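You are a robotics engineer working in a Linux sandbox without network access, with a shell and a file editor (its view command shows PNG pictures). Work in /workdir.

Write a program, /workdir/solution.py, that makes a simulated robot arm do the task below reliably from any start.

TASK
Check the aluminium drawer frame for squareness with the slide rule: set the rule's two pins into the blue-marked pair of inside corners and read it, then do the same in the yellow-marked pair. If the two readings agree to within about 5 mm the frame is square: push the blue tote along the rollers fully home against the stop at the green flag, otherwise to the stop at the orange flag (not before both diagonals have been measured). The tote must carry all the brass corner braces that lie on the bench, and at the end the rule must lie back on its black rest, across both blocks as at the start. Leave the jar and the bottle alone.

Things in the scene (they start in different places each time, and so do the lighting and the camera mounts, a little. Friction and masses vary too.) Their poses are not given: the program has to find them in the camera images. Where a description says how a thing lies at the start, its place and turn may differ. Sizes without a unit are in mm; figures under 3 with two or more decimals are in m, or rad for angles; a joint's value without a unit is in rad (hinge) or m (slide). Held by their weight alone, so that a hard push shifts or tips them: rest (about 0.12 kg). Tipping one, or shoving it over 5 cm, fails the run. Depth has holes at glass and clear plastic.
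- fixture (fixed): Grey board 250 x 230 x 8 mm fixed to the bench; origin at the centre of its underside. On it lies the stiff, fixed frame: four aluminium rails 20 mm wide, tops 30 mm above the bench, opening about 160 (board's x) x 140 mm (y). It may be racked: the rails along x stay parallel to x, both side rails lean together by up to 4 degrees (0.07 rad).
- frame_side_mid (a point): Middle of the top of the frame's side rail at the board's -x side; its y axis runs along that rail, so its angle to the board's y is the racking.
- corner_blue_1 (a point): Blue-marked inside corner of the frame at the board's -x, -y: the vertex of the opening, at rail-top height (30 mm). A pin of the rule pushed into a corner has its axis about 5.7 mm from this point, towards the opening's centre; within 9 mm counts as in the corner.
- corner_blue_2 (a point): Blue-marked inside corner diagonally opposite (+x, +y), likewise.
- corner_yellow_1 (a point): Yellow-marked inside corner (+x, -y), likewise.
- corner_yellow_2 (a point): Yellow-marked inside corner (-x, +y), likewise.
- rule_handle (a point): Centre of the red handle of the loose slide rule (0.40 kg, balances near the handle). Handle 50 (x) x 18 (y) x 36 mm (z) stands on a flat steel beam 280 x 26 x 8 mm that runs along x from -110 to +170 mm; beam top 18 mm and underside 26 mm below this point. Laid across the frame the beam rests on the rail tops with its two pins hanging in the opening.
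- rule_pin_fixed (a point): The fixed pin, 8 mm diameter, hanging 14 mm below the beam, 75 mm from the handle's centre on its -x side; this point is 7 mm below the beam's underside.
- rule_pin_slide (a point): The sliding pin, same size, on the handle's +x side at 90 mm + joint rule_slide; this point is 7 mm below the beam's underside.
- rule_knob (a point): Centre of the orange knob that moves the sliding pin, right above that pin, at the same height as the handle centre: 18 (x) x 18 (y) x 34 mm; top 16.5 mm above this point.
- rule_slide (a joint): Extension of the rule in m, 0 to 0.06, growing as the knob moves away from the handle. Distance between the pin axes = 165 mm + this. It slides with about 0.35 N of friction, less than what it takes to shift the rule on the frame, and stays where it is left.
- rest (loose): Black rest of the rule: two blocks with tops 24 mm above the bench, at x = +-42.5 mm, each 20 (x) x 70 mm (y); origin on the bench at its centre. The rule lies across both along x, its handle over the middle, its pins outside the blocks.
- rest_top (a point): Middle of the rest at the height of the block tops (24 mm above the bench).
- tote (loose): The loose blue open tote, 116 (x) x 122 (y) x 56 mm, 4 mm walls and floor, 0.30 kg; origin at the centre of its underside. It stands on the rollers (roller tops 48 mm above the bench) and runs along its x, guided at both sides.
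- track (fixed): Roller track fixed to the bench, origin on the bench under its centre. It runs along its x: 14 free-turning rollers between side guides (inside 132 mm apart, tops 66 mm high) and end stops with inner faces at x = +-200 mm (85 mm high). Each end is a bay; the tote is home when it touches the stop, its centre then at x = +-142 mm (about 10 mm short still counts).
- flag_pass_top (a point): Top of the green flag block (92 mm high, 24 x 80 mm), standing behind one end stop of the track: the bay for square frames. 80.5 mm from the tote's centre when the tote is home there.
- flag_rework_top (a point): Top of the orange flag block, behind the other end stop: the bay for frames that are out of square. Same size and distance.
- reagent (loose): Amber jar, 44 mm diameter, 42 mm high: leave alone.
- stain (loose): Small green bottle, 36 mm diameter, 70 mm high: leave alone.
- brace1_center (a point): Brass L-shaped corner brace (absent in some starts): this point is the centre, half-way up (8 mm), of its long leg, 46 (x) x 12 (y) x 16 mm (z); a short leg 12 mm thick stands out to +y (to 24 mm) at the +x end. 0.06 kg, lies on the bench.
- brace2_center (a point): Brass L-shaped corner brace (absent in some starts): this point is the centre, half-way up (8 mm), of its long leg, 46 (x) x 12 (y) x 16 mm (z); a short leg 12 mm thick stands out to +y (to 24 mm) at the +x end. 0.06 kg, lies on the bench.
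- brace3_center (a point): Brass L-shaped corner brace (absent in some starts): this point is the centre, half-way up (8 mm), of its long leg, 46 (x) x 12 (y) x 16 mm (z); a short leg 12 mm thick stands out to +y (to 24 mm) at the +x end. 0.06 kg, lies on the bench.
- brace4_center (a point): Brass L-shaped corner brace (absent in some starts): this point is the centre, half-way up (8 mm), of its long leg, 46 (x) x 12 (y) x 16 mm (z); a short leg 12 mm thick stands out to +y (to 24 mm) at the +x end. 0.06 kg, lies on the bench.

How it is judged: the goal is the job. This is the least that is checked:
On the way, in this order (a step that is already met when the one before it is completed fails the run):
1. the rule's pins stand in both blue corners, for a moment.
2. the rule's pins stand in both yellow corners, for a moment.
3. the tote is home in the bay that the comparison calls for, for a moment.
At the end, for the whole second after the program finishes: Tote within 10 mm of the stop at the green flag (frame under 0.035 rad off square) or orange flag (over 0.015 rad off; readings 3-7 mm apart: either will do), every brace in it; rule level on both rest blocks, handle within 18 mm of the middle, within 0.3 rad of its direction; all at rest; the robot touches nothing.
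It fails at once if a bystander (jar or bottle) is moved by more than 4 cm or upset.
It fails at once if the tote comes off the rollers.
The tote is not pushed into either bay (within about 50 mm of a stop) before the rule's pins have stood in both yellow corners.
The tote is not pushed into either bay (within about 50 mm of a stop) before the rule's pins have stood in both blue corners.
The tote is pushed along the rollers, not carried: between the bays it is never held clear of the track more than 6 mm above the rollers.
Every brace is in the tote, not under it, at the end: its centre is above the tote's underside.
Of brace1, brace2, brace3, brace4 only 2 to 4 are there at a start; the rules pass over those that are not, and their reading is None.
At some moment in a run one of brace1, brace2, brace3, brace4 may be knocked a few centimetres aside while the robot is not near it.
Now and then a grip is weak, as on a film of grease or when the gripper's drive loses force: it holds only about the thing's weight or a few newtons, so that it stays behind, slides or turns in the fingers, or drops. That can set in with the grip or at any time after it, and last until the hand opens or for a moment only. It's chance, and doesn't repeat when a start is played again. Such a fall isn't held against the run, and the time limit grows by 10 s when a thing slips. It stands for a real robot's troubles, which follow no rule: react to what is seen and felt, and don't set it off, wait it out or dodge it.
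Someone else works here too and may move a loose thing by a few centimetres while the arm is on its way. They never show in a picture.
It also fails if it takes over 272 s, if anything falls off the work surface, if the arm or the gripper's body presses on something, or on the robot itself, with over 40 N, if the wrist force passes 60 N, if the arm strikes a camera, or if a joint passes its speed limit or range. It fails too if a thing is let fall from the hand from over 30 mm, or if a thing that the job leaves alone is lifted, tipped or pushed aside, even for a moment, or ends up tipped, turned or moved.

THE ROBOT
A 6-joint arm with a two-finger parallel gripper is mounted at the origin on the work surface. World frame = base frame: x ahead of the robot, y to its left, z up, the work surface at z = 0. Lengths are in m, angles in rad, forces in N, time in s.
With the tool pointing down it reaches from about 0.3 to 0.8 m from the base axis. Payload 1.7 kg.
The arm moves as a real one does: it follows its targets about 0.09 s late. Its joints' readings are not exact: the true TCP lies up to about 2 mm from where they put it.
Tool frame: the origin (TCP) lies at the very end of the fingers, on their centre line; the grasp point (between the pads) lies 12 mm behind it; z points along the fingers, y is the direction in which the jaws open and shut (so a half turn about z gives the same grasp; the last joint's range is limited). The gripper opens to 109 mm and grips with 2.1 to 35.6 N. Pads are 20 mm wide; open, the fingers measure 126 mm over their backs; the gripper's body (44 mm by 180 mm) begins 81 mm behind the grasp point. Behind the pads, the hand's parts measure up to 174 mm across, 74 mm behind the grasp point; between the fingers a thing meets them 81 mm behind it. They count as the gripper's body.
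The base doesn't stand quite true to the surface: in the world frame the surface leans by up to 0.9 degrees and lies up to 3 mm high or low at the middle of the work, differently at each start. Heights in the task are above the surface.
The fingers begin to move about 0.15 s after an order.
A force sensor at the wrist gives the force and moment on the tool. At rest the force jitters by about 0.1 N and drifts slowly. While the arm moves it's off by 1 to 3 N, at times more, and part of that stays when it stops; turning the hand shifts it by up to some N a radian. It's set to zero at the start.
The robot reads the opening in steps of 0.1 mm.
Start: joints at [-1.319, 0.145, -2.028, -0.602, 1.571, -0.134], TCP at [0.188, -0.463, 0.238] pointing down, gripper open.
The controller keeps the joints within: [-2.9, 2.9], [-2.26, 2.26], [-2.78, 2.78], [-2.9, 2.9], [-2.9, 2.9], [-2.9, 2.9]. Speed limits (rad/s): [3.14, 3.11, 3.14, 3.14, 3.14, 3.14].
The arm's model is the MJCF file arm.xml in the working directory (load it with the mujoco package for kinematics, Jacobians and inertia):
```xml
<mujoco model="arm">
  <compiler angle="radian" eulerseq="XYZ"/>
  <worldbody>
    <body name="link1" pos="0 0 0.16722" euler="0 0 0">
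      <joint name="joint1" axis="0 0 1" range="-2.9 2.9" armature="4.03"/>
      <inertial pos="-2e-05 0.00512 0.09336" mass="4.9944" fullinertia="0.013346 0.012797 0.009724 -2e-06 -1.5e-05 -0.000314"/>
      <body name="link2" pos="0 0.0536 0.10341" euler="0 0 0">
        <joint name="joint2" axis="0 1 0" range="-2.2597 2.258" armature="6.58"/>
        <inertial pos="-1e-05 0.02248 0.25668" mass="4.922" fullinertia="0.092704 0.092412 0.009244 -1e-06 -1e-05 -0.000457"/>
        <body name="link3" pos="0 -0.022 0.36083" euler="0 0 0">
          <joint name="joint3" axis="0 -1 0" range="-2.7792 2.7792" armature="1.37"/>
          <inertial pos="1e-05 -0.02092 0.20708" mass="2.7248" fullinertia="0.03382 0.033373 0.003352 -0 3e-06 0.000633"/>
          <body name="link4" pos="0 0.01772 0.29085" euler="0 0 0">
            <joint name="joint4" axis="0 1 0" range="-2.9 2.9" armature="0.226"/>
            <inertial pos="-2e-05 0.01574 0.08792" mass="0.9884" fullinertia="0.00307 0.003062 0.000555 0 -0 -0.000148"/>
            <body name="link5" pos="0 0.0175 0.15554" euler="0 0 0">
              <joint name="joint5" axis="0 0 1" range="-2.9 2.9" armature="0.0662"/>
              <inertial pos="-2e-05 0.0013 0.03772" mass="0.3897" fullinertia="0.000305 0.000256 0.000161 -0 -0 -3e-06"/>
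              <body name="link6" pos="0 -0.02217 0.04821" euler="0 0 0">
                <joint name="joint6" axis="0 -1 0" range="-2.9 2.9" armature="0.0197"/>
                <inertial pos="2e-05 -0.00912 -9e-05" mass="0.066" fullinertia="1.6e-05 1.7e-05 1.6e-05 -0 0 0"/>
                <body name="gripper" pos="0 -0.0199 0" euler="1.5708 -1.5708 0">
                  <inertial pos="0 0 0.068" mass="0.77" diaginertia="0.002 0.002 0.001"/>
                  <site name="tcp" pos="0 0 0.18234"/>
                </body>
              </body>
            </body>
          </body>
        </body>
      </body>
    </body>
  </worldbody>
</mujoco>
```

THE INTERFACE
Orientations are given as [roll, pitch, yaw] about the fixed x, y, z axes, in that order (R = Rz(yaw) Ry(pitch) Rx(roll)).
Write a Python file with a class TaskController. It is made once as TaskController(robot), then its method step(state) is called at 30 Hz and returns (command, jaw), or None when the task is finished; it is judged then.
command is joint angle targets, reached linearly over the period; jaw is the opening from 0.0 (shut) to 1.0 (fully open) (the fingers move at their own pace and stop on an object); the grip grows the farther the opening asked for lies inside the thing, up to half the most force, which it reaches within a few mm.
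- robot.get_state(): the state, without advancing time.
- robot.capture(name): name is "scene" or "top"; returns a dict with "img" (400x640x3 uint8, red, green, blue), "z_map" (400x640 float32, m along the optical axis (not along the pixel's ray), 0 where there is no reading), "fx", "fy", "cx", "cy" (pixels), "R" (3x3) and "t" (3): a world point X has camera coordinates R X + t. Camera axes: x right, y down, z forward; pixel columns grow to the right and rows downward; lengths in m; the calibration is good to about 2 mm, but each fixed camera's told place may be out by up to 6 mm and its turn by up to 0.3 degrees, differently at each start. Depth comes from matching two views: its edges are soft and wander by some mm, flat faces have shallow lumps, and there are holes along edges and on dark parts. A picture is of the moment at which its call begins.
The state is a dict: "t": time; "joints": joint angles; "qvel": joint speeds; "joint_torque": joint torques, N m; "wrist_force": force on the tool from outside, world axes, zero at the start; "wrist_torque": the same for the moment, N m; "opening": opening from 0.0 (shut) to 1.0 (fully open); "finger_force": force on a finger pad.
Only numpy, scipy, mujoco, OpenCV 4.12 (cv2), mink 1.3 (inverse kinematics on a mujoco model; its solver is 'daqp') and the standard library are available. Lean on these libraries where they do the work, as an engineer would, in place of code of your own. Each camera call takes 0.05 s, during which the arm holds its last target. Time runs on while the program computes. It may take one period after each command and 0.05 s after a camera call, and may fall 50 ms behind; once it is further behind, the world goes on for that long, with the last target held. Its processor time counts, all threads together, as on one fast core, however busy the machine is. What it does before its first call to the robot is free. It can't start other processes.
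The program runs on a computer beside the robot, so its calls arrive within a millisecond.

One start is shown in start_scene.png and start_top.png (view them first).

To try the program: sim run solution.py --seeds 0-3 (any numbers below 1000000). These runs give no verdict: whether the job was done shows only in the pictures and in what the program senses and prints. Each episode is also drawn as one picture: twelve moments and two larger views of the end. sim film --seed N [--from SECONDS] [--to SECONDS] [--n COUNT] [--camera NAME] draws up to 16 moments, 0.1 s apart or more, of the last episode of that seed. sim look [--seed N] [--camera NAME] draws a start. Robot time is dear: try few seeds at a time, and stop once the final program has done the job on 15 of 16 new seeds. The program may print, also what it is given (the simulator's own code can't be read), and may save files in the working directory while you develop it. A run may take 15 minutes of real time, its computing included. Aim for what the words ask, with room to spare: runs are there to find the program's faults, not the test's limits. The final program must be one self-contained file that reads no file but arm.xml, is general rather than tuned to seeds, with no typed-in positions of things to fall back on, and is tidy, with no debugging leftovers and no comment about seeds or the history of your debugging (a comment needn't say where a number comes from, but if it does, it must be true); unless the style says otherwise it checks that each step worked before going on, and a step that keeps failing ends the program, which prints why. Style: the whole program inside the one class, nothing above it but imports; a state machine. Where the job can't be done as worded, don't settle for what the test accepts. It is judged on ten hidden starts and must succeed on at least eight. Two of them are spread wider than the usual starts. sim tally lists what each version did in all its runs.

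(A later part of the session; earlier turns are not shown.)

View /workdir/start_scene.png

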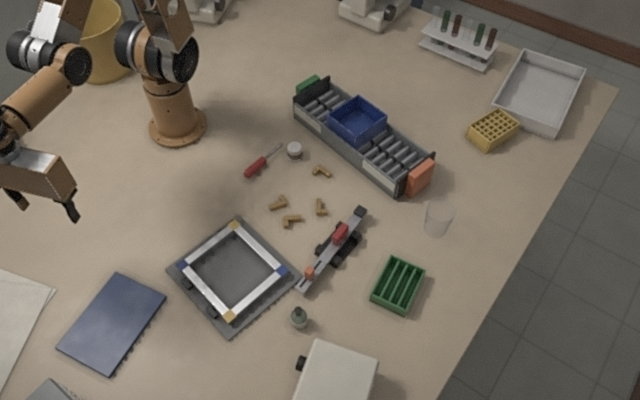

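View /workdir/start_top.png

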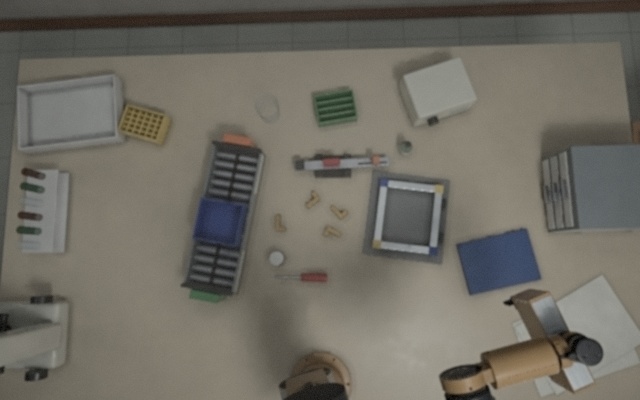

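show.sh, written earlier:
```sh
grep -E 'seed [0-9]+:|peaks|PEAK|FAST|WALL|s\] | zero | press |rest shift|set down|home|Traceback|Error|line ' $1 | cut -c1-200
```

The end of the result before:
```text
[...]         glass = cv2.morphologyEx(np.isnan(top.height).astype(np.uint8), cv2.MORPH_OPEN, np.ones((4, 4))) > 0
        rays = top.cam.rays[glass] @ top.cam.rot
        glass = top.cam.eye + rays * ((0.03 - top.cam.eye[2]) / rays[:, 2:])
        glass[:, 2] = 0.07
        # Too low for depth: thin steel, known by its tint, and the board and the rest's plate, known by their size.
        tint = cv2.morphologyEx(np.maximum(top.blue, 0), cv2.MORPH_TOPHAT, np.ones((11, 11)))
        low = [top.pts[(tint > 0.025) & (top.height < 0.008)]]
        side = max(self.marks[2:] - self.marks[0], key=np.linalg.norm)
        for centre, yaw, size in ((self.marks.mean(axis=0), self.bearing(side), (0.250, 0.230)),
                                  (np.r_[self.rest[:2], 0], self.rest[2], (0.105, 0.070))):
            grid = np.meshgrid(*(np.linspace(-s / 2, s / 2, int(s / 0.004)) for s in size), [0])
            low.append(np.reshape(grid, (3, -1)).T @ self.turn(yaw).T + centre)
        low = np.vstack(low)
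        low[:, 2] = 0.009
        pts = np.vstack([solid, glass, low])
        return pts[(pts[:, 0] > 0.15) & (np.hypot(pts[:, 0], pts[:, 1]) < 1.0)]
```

```bash
cd /workdir && sed -n 205,320p dev/states.py; cat dev/x4.py dev/debug.py dev/show.sh
```

```bash
cd /workdir && grep -nE "seed|rule |right|giving|gripped|done|Retry|move_rule:|right_rule:|set down|carry| rest" dev/o4.txt | cut -c1-220 | head -200
```

View /workdir/pics/film_80_9.png

View /workdir/pics/film_80_21.png

```text
        for step in range(12):
            yaw = pose[3] + step * np.pi / 12
            rot = self.turn(yaw)
            own = (shape - centre) @ rot
            low, middle, high = ((pts[keep] - centre) @ rot for keep in (close, close & (height > 0.025), height > 0.078))
            for x, slack in itertools.product(np.arange(own[:, 0].min() + 0.002, own[:, 0].max(), 0.004), (0.022, 0.012)):
                between = own[abs(own[:, 0] - x) < 0.013, 1]
                at, width = np.array([x, (between.max() + between.min()) / 2, 0]), np.ptp(between)
                gap = width + slack
                room = min(self.distance_to_rectangle(low - at, 0.010, gap / 2 + 0.009).min(initial=0.010),
                           self.distance_to_rectangle(middle - at, 0.013, gap / 2 + 0.016).min(initial=0.010),
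                           self.distance_to_rectangle(high - at, 0.024, 0.092).min(initial=0.010))
                handicap = 0.25 * abs(x) + 0.12 * width + (0.011 if step % 6 else 0) - 0.25 * slack
                yield SimpleNamespace(pose=pose, at=np.r_[(centre + rot @ at)[:2], pose[2] + 0.004], yaw=yaw,
                                      width=width, gap=gap, room=room, rating=room + min(room, 0.002) - handicap)

    def place_in_tote(self, grasp):
        """A free spot in the tote for the held brace: TCP offset from the tote, turn of the hand."""
        brass = self.top.pts[self.in_tote(self.top.pts, 0.004) & (self.top.blue < 0.12)]
        taken = cKDTree(brass[:, :2])
        tips = self.box(grasp.at, self.turn(grasp.yaw), 0, (0.020, grasp.width + 0.028, 0))
        shape = np.r_[self.brace_points(grasp.pose), tips] - grasp.at
        spots, shifts = [], np.arange(-0.032, 0.033, 0.004)
        for quarter in range(4):
            turn = self.wrap(self.bearing(self.track.rot[:, 0]) - grasp.yaw + quarter * np.pi / 2)
            if abs(turn) > 2.0:
                continue
            offsets = np.array([(x, y, 0) for x in shifts for y in shifts]) @ self.track.rot.T
            pts = self.tote + offsets[:, None] + shape @ self.turn(turn).T
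            inside = self.in_tote(pts, 0.009).all(axis=1)
            room = taken.query(pts[inside][..., :2])[0].min(axis=1)
            spots += [(min(r, 0.006) + 0.05 * abs(o @ self.track.rot).sum(), r, o, turn)
                      for r, o in zip(room, offsets[inside])]
        _, room, offset, turn = max(spots, key=lambda spot: spot[0])
        self.note("spot", room, offset @ self.track.rot, turn)
        level = self.TOTE_FLOOR
        if room < 0.002:
            below = cKDTree((self.tote + offset + shape @ self.turn(turn).T)[:, :2]).query(brass[:, :2])[0] < 0.004
            level = max(level + 0.016, np.percentile(brass[below, 2], 80))
        return offset + (level + 0.007) * self.UP, turn

    def follow_tote(self):
        """Update the tote's place from the side; returns how far it has been moved since the inspection."""
        yield from self.settle(0.002)
        before = self.fit_tote([self.scene], self.tote[:2])
        self.scene = self.view("scene", 1)
        guesses = before.pose + np.outer(np.arange(-0.06, 0.061, 0.02), self.track.rot[:2, 0])
        now = self.fit_tote([self.scene], guesses)
        shift = (now.pose - before.pose) @ self.track.rot[:2, 0]
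        self.note("tote shift", now.pose - before.pose, now.score, now.sight)
        yield
        shift = shift if abs(shift) > 0.005 else 0.0
        self.tote = self.tote + shift * self.track.rot[:, 0]
        return shift

    def state_load_brace(self):
        """Carry the brace that is easiest to grip into the tote."""
        grasp = self.grasp
        self.note("grasp", grasp.at, grasp.yaw, grasp.width, grasp.gap, grasp.room)
        if grasp.room < -0.005:
            raise self.Retry("there is no room for the fingers beside the brace")
        offset, turn = self.place_in_tote(grasp)
        yaw = self.handy(grasp.yaw, (grasp.at, 0), (self.tote, turn))
        above = self.brace_points(grasp.pose)[:, 2].max() + 0.010 - grasp.at[2]
        yield from self.reach_for("brace", "yellow", self.brace_parts(grasp.pose), grasp.at, self.down(yaw), grasp.gap, above)
        yield from self.work_jaws(0)
        self.note("gripped", self.gap, self.sensed["finger_force"])
        if self.gap < 0.008:
            raise self.Retry("the jaws closed on nothing")
        if abs(self.gap - grasp.width) > 0.002:
            # It has turned between the fingers: keep well clear of the walls and of the other braces.
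            offset = max(offset[2], self.TOTE_FLOOR + 0.025) * self.UP
        over = self.TOTE_RIM + 0.034
        yield from self.move(np.r_[grasp.at[:2], max(over, grasp.at[2] + 0.01)], speed=0.13, holding=0.005)
        yield from self.move(np.r_[(self.tote + offset)[:2], over], self.down(yaw + turn), holding=0.005)
        if (yield from self.follow_tote()):
            yield from self.move(np.r_[(self.tote + offset)[:2], over], holding=0.005)
        yield from self.move(self.tote + offset + 0.022 * self.UP, speed=0.08, limit=8)
        if self.target[2] > self.tote[2] + offset[2] + 0.025:
            # Caught on the rim, or hanging askew: go in over the middle instead.
            yield from self.move(np.r_[self.target[:2], over + 0.01])
            yield from self.move(np.r_[self.tote[:2], over + 0.01])
            yield from self.move(np.r_[self.tote[:2], self.TOTE_FLOOR + 0.025], speed=0.02, limit=5)
        else:
            yield from self.move(self.tote + offset, speed=0.03, limit=5)
        self.note("release", self.target[2], self.gap)
        if self.gap < 0.005:
            raise self.Retry("the brace slipped out of the fingers")
        yield from self.work_jaws(self.gap + 0.009)
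        self.say(f"brace put in the tote, {len(self.braces) - 1} more seen outside it")
        return "withdraw"

    # ------------------------------------------------------------------ states: the rule

    def cage_knob(self, knob, yaw):
        """Stand the fingers before and behind the knob without gripping it, so that it is only pushed."""
        rot = self.down(self.handy(yaw + np.pi / 2, (knob, 0)))
        grasp = knob - (0.011 if self.rule_support else 0.004) * self.UP
        yield from self.reach_for("rule", "red", self.rule_parts(self.rule), grasp, rot, 0.040, 0.039)
        yield from self.work_jaws(self.KNOB_SIZE + 2 * self.KNOB_PLAY)

    def state_shorten(self):
        """Slide the knob in, so that the pins will fit inside the frame."""
        along = self.turn(*self.rule[3:6])[:, 0]
        yield from self.cage_knob(self.rule[:3] + (self.KNOB_X + self.rule[6]) * along, self.rule[3])
        yield from self.move(self.target - (self.rule[6] - 0.007 + self.KNOB_PLAY) * along, speed=0.04, limit=8)
        yield from self.settle()
        yield from self.work_jaws(0.036)
        return "withdraw"

    def press_knob(self, direction, unloaded, give=np.zeros(3)):
        """Push the knob again and again until it goes no further; returns its place along `direction`."""
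        reached = -np.inf
        for _ in range(5):
            contact = yield from self.creep(direction, 0.016, unloaded, 5.0, give)
            if contact is None:

    _move=move
    done_drops=()
    def move(self,pos,rot=None,speed=.2,limit=None,holding=0.,bend=np.zeros(3)):
        g=self._move(pos,rot,speed,limit,holding,bend); n=0; k=int(abs(self.marks[0,0])*1e3)
        kind=None
        if limit==14 and len(self.readings)==[2,2,1,0][k%4]: kind,when='rule',[22,34,28,24][k%4]
        if self.state=='load_brace' and holding and rot is not None: kind,when='brace',[14,17,20,23][k//4%4]
        while True:
            try: next(g)
            except StopIteration as e: return e.value
            n+=1
            if kind and kind not in self.done_drops:
                if n==when: self.note('DROP',kind,self.tcp); self.set_jaws(self.gap+.004)
                if n==when+9: self.set_jaws(0); self.done_drops+=(kind,)
            yield

    def note(self, *a):
        with np.printoptions(precision=4, suppress=True, linewidth=200):
            print("   %5.1f" % self.sensed["t"], *[("%.4f" % x if isinstance(x, (float, np.floating)) else str(x).replace("\n", "")) for x in a])

    _step, _enter, _view = step, enter, view
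    fast = (0, 0)
    peak, wall, capt, ncap = (0, 0), None, 0, 0

    def view(self, name, frames=2):
        import time
        t = time.time(); v = self._view(name, frames); self.capt += time.time() - t; self.ncap += frames
        return v

    def step(self, st):
        import time
        self.wall = self.wall or time.time()
        self.peak = max(self.peak, (float(np.linalg.norm(st["wrist_force"])), st["t"]))
        self.fast = max(self.fast, (float(abs(st["qvel"]).max() / 3.14), st["t"], int(abs(st["qvel"]).argmax())))
        r = self._step(st)
        if r is None: print("WALL %.0f s, captures %d in %.0f s" % (time.time() - self.wall, self.ncap, self.capt))
        return r

    def enter(self, state):
        import time
        self.note("wall", round(time.time() - (self.wall or time.time())), round(self.capt))
        if self.peak[0] > 20: self.note("PEAK", self.state, *self.peak)
        if self.fast[0] > .75: self.note("FAST", self.state, *self.fast)
        self.peak = self.fast = (0, 0)
        self._enter(state)

    def dump(self, tag, **k):
        import pickle
        pickle.dump(k, open("data/%s_%d_%d.pkl" % (tag, abs(self.marks[0, 0]) * 1e3, self.sensed["t"]), "wb"))
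grep -E 'seed [0-9]+:|peaks|PEAK|FAST|WALL|s\] | zero | press |rest shift|set down|home|Traceback|Error|line ' $1 | cut -c1-200
```

```text
1:seed 7: ran (168.37 s, 4.38 s of it while the program computed)
14:        18.3 rule raw [ 0.671  -0.0614  0.0508 -1.5916  0.0124  0.      0.021 ] 0.9797
17:        18.3 rule [ 0.671  -0.0614  0.05   -1.5916  0.      0.      0.021 ] 0.0240 tote [0.0111 0.004  0.    ]
24:        23.1 gripped 0.0119 17.6956
31:        26.5 rule raw [ 0.6712 -0.0616  0.0505 -1.5856  0.0085  0.      0.021 ] 0.9791
33:        26.5 rule [ 0.6712 -0.0616  0.05   -1.5856  0.      0.      0.021 ] 0.0240 tote [0.0111 0.0039 0.    ]
40:        31.7 gripped 0.0119 17.7640
48:        38.0 rule raw [ 0.6713 -0.0616  0.0499 -1.5859 -0.0001  0.      0.0211] 0.9814
50:        38.0 rule [ 0.6713 -0.0616  0.05   -1.5859  0.      0.      0.0211] 0.0240 tote [0.0115 0.0044 0.    ]
57:        42.7 gripped 0.0119 17.7228
65:        49.3 rule raw [ 0.6713 -0.0616  0.0501 -1.5881  0.0082  0.      0.021 ] 0.9795
66:        49.3 rule [ 0.6713 -0.0616  0.05   -1.5881  0.      0.      0.021 ] 0.0240 tote [0.0119 0.0054 0.    ]
77:        57.4 rule raw [ 0.6712 -0.0615  0.0504 -1.5997  0.003   0.      0.0059] 0.9796
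78:        57.4 rule [ 0.6712 -0.0615  0.05   -1.5997  0.      0.      0.0059] 0.0240 tote [0.0118 0.0054 0.    ]
81:        57.7 carry [0. 0. 0.] 0.0420 0.0000
87:        62.2 gripped 0.0181 17.5142
90:        67.8 set down -0.0008 [-0.6557  0.2185  4.0878]
95:        70.4 rule raw [ 0.4771 -0.2563  0.0538 -2.5253  0.0112  0.      0.0072] 0.9916
96:        70.4 rule [ 0.4771 -0.2563  0.056  -2.5253  0.      0.      0.0072] 0.0300 tote [0.0118 0.0054 0.    ]
114:        86.6 rule raw [ 0.484  -0.2516  0.0547 -2.5523  0.0094  0.      0.0063] 0.9911
115:        86.6 rule [ 0.484  -0.2516  0.056  -2.5523  0.      0.      0.0063] 0.0300 tote [0.0119 0.0054 0.    ]
118:        87.0 carry [0. 0. 0.] 0.0420 0.0000
124:        91.6 gripped 0.0179 17.7504
127:        97.1 set down -0.0001 [-0.5889  0.7286  4.0341]
132:        99.4 rule raw [ 0.4513 -0.255   0.0564 -0.8381  0.0138  0.      0.0087] 0.9935
133:        99.4 rule [ 0.4513 -0.255   0.056  -0.8381  0.      0.      0.0087] 0.0300 tote [0.0118 0.0054 0.    ]
151:       116.1 rule raw [ 0.4451 -0.2474  0.0558 -0.8419  0.0045  0.      0.0083] 0.9925
152:       116.1 rule [ 0.4451 -0.2474  0.056  -0.8419  0.      0.      0.0083] 0.0300 tote [0.0119 0.0053 0.    ]
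153:       116.4 rest [0.0014 0.0021 0.058 ] 0.7942 0.8734 [0.0012 0.0002 0.0528] 0.9272
156:       116.4 carry [0.    0.025 0.   ] 0.0408 0.0000
162:       120.2 gripped 0.0180 17.8003
164:       122.3 DROP rule [ 0.5015 -0.185   0.0684]
165:    [122.9 s] move_rule: the thing slipped out of the fingers
170:       124.9 rule [ 0.5496 -0.1385  0.0491 -1.1775 -0.197  -0.5236  0.0067] None tote [0.0119 0.0055 0.    ]
172:       125.2 -> right_rule
173:       125.2 right 0.0293 0.3392 [-0.0979 -0.2488 -0.9636] [ 0.1381  0.1242 -0.9826]
174:       125.2 carry [0. 0. 0.] 0.0420 0.0000
179:       131.4 gripped 0.0499
180:       138.6 set down -0.0024 [-0.5623  0.7578  4.6367]
185:       141.2 rule raw [ 0.4506 -0.2566  0.0564 -0.8439  0.0113  0.      0.0081] 0.9934
186:       141.2 rule [ 0.4506 -0.2566  0.056  -0.8439  0.      0.      0.0081] 0.0300 tote [0.0119 0.0054 0.    ]
187:       141.6 rest [ 0.0003  0.0024 -0.0033] 0.7828 0.8106 [-0.    -0.     0.004] 0.9264
190:       141.6 carry [-0.0177  0.0177  0.    ] 0.0408 0.0000
196:       145.5 gripped 0.0179 17.7984
199:       149.3 rest [-0.0014  0.0013 -0.0138] 0.5408 0.6737 [-0.0012 -0.0022 -0.0128] 0.9070
200:       151.5 set down 0.0004 [-1.1454  0.2792  4.1995]
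205:       154.4 rule raw [ 0.6725 -0.0638  0.051  -1.5231  0.0172  0.      0.0064] 0.9840
206:       154.4 rule [ 0.6725 -0.0638  0.05   -1.5231  0.      0.      0.0064] 0.0240 tote [0.0118 0.0054 0.    ]
207:       154.8 rest [-0.0014  0.0027  0.0092] 0.5941 0.7707 [-0.0017 -0.0004 -0.0323] 0.6851
217:       166.5 rule raw [ 0.6727 -0.0639  0.0508 -1.526   0.0134  0.      0.0063] 0.9842
218:       166.5 rule [ 0.6727 -0.0639  0.05   -1.526   0.      0.      0.0063] 0.0240 tote [-0.1415  0.005   0.    ]
219:       166.9 rest [0.0015 0.0023 0.019 ] 0.5975 0.7331 [-0.0002  0.0008  0.0101] 0.6859
220:    [166.9 s] done: braces loaded, rule on its rest, tote home
222:       166.9 -> done
224:seed 9: ran (142.96 s, 3.59 s of it while the program computed)
238:        18.3 rule raw [ 0.6259  0.0084  0.0497 -1.7495  0.0083  0.      0.0411] 0.9586
241:        18.3 rule [ 0.6259  0.0084  0.05   -1.7495  0.      0.      0.0411] 0.0240 tote [ 0.0135 -0.0015  0.    ]
248:        23.1 gripped 0.0119 17.7584
255:        26.9 rule raw [ 0.626   0.0084  0.0497 -1.7513  0.0089  0.      0.0412] 0.9588
258:        26.9 rule [ 0.626   0.0084  0.05   -1.7513  0.      0.      0.0412] 0.0240 tote [ 0.0134 -0.0018  0.    ]
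265:        31.2 gripped 0.0119 17.6816
273:        38.3 rule raw [ 0.6261  0.0084  0.0494 -1.751   0.0071  0.      0.0413] 0.9586
275:        38.3 rule [ 0.6261  0.0084  0.05   -1.751   0.      0.      0.0413] 0.0240 tote [ 0.0132 -0.0027  0.    ]
286:        42.7 rule raw [ 0.6259  0.0084  0.0498 -1.7515  0.0059  0.      0.0411] 0.9590
288:        42.7 rule [ 0.6259  0.0084  0.05   -1.7515  0.      0.      0.0411] 0.0240 tote [ 0.0132 -0.0026  0.    ]
295:        47.4 gripped 0.0118 17.7650
303:        53.8 rule raw [ 0.6263  0.0084  0.0485 -1.7527  0.003   0.      0.0413] 0.9576
304:        53.8 rule [ 0.6263  0.0084  0.05   -1.7527  0.      0.      0.0413] 0.0240 tote [ 0.0119 -0.0037  0.    ]
315:        61.2 rule raw [ 0.626   0.0087  0.0499 -1.7465  0.0143  0.      0.0079] 0.9548
316:        61.2 rule [ 0.626   0.0087  0.05   -1.7465  0.      0.      0.0079] 0.0240 tote [ 0.0119 -0.0037  0.    ]
319:        61.6 carry [0. 0. 0.] 0.0420 0.0000
325:        65.8 gripped 0.0179 17.7879
328:        71.7 set down 0.0003 [-0.6963  0.2868  4.1982]
333:        74.4 rule raw [ 0.5287 -0.3062  0.0556 -2.295   0.012   0.      0.0086] 0.9818
334:        74.4 rule [ 0.5287 -0.3062  0.056  -2.295   0.      0.      0.0086] 0.0300 tote [ 0.0119 -0.0037  0.    ]
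352:        91.8 rule raw [ 0.5351 -0.2988  0.0558 -2.2989  0.0137  0.      0.0079] 0.9850
353:        91.8 rule [ 0.5351 -0.2988  0.056  -2.2989  0.      0.      0.0079] 0.0300 tote [ 0.0119 -0.0037  0.    ]
356:        92.1 carry [0. 0. 0.] 0.0420 0.0000
362:        96.6 gripped 0.0179 17.7825
365:       101.8 set down 0.0000 [-0.6776  0.4305  4.2808]
370:       104.2 rule raw [ 0.5037 -0.3072  0.0566 -0.6082  0.0063  0.      0.0084] 0.9885
371:       104.2 rule [ 0.5037 -0.3072  0.056  -0.6082  0.      0.      0.0084] 0.0300 tote [ 0.0119 -0.0037  0.    ]
389:       121.3 rule raw [ 0.4952 -0.3013  0.057  -0.6067 -0.0035  0.      0.0074] 0.9873
390:       121.3 rule [ 0.4952 -0.3013  0.056  -0.6067  0.      0.      0.0074] 0.0300 tote [ 0.0119 -0.0037  0.    ]
391:       121.7 rest [0.     0.0009 0.0888] 0.8178 0.8745 [-0.0001 -0.0039  0.089 ] 0.9004
394:       121.7 carry [0. 0. 0.] 0.0420 0.0000
400:       125.7 gripped 0.0180 17.7543
402:       127.2 DROP rule [ 0.5068 -0.2796  0.0672]
403:    [128.1 s] move_rule: the thing slipped out of the fingers
408:       130.1 rule [ 0.6103 -0.1214  0.0226 -1.3733 -0.1337 -1.7453  0.0209] None tote [ 0.0119 -0.0037  0.    ]
410:       130.4 -> right_rule
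411:       130.4 right 0.0284 0.7791 [-0.6836 -0.2317 -0.6921] [ 0.4007  0.593  -0.6984]
412:       130.4 carry [-0.    -0.025  0.   ] 0.0021 0.0447
417:       137.2 gripped 0.0492
418:    [138.2 s] right_rule: the thing slipped out of the fingers
423:       140.9 rule [ 0.6606 -0.1367  0.0108 -1.2806 -0.0001 -1.7453  0.0152] None tote [ 0.012  -0.0037  0.    ]
425:       141.3 -> right_rule
426:       141.3 right -0.0222 0.6864 [-0.5076 -0.1517 -0.8481] [ 0.482   0.7133 -0.5088]
427:    [141.3 s] giving up: the fallen rule lies where the hand cannot take it
429:seed 21: ran (206.44 s, 6.54 s of it while the program computed)
443:        17.4 rule raw [ 0.6295 -0.0546  0.0494 -1.4264  0.0097  0.      0.0102] 0.9903
446:        17.4 rule [ 0.6295 -0.0546  0.05   -1.4264  0.      0.      0.0102] 0.0240 tote [ 0.0338 -0.0023  0.    ]
453:        22.4 gripped 0.0118 17.6861
460:        26.0 rule raw [ 0.6294 -0.0544  0.0494 -1.4242  0.0195  0.      0.0102] 0.9903
463:        26.0 rule [ 0.6294 -0.0544  0.05   -1.4242  0.      0.      0.0102] 0.0240 tote [ 0.0338 -0.0024  0.    ]
470:        30.6 gripped 0.0119 17.6933
478:        37.5 rule raw [ 0.6296 -0.0546  0.0489 -1.4265  0.008   0.      0.0102] 0.9903
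480:        37.5 rule [ 0.6296 -0.0546  0.05   -1.4265  0.      0.      0.0102] 0.0240 tote [0.035  0.0006 0.    ]
487:        42.2 gripped 0.0458 17.7979
495:        49.3 rule raw [ 0.6295 -0.0545  0.0491 -1.4278  0.0137  0.      0.0101] 0.9907
496:        49.3 rule [ 0.6295 -0.0545  0.05   -1.4278  0.      0.      0.0101] 0.0240 tote [0.0352 0.0065 0.    ]
499:        49.6 carry [0.    0.025 0.   ] 0.0408 0.0000
505:        53.9 gripped 0.0180 17.7268
508:        59.1 set down 0.0007 [-0.5118  0.1672  4.1675]
513:        61.7 rule raw [ 0.4743 -0.238   0.0538 -2.574   0.0047  0.      0.0106] 0.9923
514:        61.7 rule [ 0.4743 -0.238   0.056  -2.574   0.      0.      0.0106] 0.0300 tote [0.0352 0.0066 0.    ]
532:        77.9 rule raw [ 0.4818 -0.233   0.0558 -2.5751  0.0202  0.      0.0069] 0.9927
533:        77.9 rule [ 0.4818 -0.233   0.056  -2.5751  0.      0.      0.0069] 0.0300 tote [0.0352 0.0064 0.    ]
536:        78.3 carry [0. 0. 0.] 0.0420 0.0000
542:        82.9 gripped 0.0179 17.7821
545:        88.1 set down 0.0001 [-0.7353  0.1226  5.0164]
550:        90.4 rule raw [ 0.4507 -0.2339  0.0559 -0.8789  0.0004  0.      0.0074] 0.9936
551:        90.4 rule [ 0.4507 -0.2339  0.056  -0.8789  0.      0.      0.0074] 0.0300 tote [0.0352 0.0066 0.    ]
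569:       107.6 rule raw [ 0.443  -0.225   0.0567 -0.8737  0.0023  0.      0.0079] 0.9938
570:       107.6 rule [ 0.443  -0.225   0.056  -0.8737  0.      0.      0.0079] 0.0300 tote [0.0352 0.0063 0.    ]
571:       107.9 rest [ 0.0067  0.0027 -0.054 ] 0.7956 0.8734 [ 0.0037  0.0027 -0.068 ] 0.9574
574:       107.9 carry [-0.0354  0.0354  0.    ] 0.0395 0.0000
580:       111.9 gripped 0.0179 17.7743
582:       113.3 DROP rule [ 0.4474 -0.2071  0.0667]
583:    [114.7 s] move_rule: the thing slipped out of the fingers
588:       116.8 rule [ 0.5957 -0.0815  0.0264 -1.6269 -0.0743 -1.7453  0.02  ] None tote [0.0352 0.0062 0.    ]
590:       117.1 -> right_rule
591:       117.1 right 0.0207 0.7541 [-0.7175 -0.0117 -0.6965] [ 0.5483  0.46   -0.6984]
592:       117.1 carry [-0.0177  0.0177  0.    ] 0.0408 0.0000
597:       124.4 gripped 0.0005
598:    [124.4 s] right_rule: the handle is not between the fingers
603:       127.4 rule [ 0.5864 -0.0683  0.0209 -1.2588 -0.0566 -1.3963  0.0223] None tote [0.0352 0.006  0.    ]
605:       127.8 -> right_rule
606:       127.8 right 0.0292 0.3860 [-0.5413 -0.2228 -0.8108] [ 0.4471  0.3751 -0.8121]
607:       127.8 carry [-0.0354  0.0354  0.    ] 0.0395 0.0000
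612:       134.2 gripped 0.0487
613:    [134.9 s] right_rule: the thing slipped out of the fingers
618:       137.2 rule [ 0.6182 -0.0764  0.0149 -1.1828  0.0209 -1.5708  0.0196] None tote [0.0352 0.0063 0.    ]
620:       137.5 -> right_rule
621:       137.5 right 0.0294 0.3100 [-0.6097 -0.2321 -0.7579] [ 0.4996  0.4191 -0.7581]
622:       137.5 carry [-0.0354  0.0354  0.    ] 0.0356 0.0000
627:    [142.4 s] right_rule: the fingers ran into something at the rule
632:       145.6 rule [ 0.6181 -0.0763  0.0146 -1.1858  0.0201 -1.5708  0.0196] None tote [0.0352 0.006  0.    ]
634:       146.0 -> right_rule
635:       146.0 right 0.0294 0.3130 [-0.6101 -0.2308 -0.7579] [ 0.4996  0.4191 -0.7581]
636:       146.0 carry [-0.0354  0.0354  0.    ] 0.0356 0.0000
641:       152.9 gripped 0.0491
642:       160.9 set down 0.0073 [-0.6959 -0.0995  4.0661]
647:       163.6 rule [ 0.4237 -0.253   0.0493 -0.8694 -0.0289  1.0472  0.0218] None tote [0.0352 0.0062 0.    ]
649:       164.0 -> right_rule
650:       164.0 right 0.0300 -0.0034 [ 0.3481  0.26   -0.9007] [-0.3323 -0.2787 -0.9011]
651:       164.0 carry [0. 0. 0.] 0.0420 0.0000
656:       171.3 gripped 0.0493
657:       175.3 set down 0.0109 [0.5556 0.7902 7.591 ]
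662:       178.8 rule raw [ 0.4433 -0.2368  0.0622 -0.9205 -0.0696  0.      0.0173] 0.9924
663:       178.8 rule [ 0.4433 -0.2368  0.0622 -0.9205 -0.0696  0.      0.0173] None tote [0.0351 0.0058 0.    ]
664:       179.2 rest [0.0302 0.0093 0.4801] 0.8336 0.8792 [0.0295 0.0077 0.4777] 0.9440
667:       179.2 carry [-0.0354  0.0354  0.    ] 0.0319 0.0000
673:       183.0 gripped 0.0179 17.7461
676:       187.5 rest [-0.0029  0.0087 -0.0082] 0.7677 0.9369 [-0.0022 -0.0003 -0.0069] 0.8618
677:       191.4 set down -0.0012 [-0.652   0.1268  4.1249]
682:       194.1 rule raw [ 0.6623 -0.0462  0.051  -1.0083  0.0144  0.      0.0186] 0.9714
683:       194.1 rule [ 0.6623 -0.0462  0.05   -1.0083  0.      0.      0.0186] 0.0240 tote [0.0352 0.0063 0.    ]
684:       194.4 rest [0.0005 0.0024 0.0208] 0.6760 0.8362 [-0.0008 -0.0011 -0.0012] 0.7926
694:       204.5 rule raw [ 0.6622 -0.0461  0.0508 -1.0074  0.0112  0.      0.0191] 0.9649
695:       204.5 rule [ 0.6622 -0.0461  0.05   -1.0074  0.      0.      0.0191] 0.0240 tote [0.1357 0.0109 0.    ]
696:       204.9 rest [ 0.0024  0.0025 -0.005 ] 0.6962 0.8155 [0.0001 0.0001 0.0047] 0.7965
697:    [204.9 s] done: braces loaded, rule on its rest, tote home
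699:       204.9 -> done
701:seed 36: ran (156.08 s, 3.43 s of it while the program computed)
715:        18.2 rule raw [ 0.6728 -0.0453  0.0509 -1.6082  0.017   0.      0.0462] 0.9746
718:        18.2 rule [ 0.6728 -0.0453  0.05   -1.6082  0.      0.      0.0462] 0.0240 tote [-0.0182  0.0015  0.    ]
725:        22.9 gripped 0.0119 17.6905
732:        27.0 rule raw [ 0.6727 -0.0453  0.051  -1.6054  0.0205  0.      0.0459] 0.9742
735:        27.0 rule [ 0.6727 -0.0453  0.05   -1.6054  0.      0.      0.0459] 0.0240 tote [-0.0181  0.0015  0.    ]
742:        31.5 gripped 0.0119 17.6773
750:        38.4 rule raw [ 0.6729 -0.0454  0.0505 -1.6066  0.0165  0.      0.0459] 0.9738
752:        38.4 rule [ 0.6729 -0.0454  0.05   -1.6066  0.      0.      0.0459] 0.0240 tote [-0.018   0.0023  0.    ]
759:        42.9 gripped 0.0117 17.7718
767:        49.8 rule raw [ 0.6729 -0.0453  0.0507 -1.6069  0.0149  0.      0.0459] 0.9742
768:        49.8 rule [ 0.6729 -0.0453  0.05   -1.6069  0.      0.      0.0459] 0.0240 tote [-0.0173  0.0041  0.    ]
779:        57.5 rule raw [ 0.6728 -0.0454  0.0507 -1.6065  0.0171  0.      0.0072] 0.9735
780:        57.5 rule [ 0.6728 -0.0454  0.05   -1.6065  0.      0.      0.0072] 0.0240 tote [-0.0176  0.0044  0.    ]
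783:        57.8 carry [-0.0177  0.0177  0.    ] 0.0400 0.0000
789:        62.2 gripped 0.0180 17.7522
792:        68.2 set down -0.0008 [-0.8917 -0.0192  4.2949]
797:        70.8 rule raw [ 0.4664 -0.2421  0.0546 -2.4474 -0.0012  0.      0.0072] 0.9884
798:        70.8 rule [ 0.4664 -0.2421  0.056  -2.4474  0.      0.      0.0072] 0.0300 tote [-0.0176  0.0048  0.    ]
816:        86.9 rule raw [ 0.4739 -0.2363  0.0534 -2.4495 -0.011   0.      0.0067] 0.9898
817:        86.9 rule [ 0.4739 -0.2363  0.056  -2.4495  0.      0.      0.0067] 0.0300 tote [-0.0176  0.0043  0.    ]
820:        87.2 carry [0. 0. 0.] 0.0420 0.0000
826:        91.8 gripped 0.0179 17.7780
828:        93.5 DROP rule [ 0.4659 -0.2383  0.0659]
830:        96.0 set down 0.0113 [ 0.2149 -0.2877  3.891 ]
832:        96.5 PEAK move_rule 23.8469 95.8833
```

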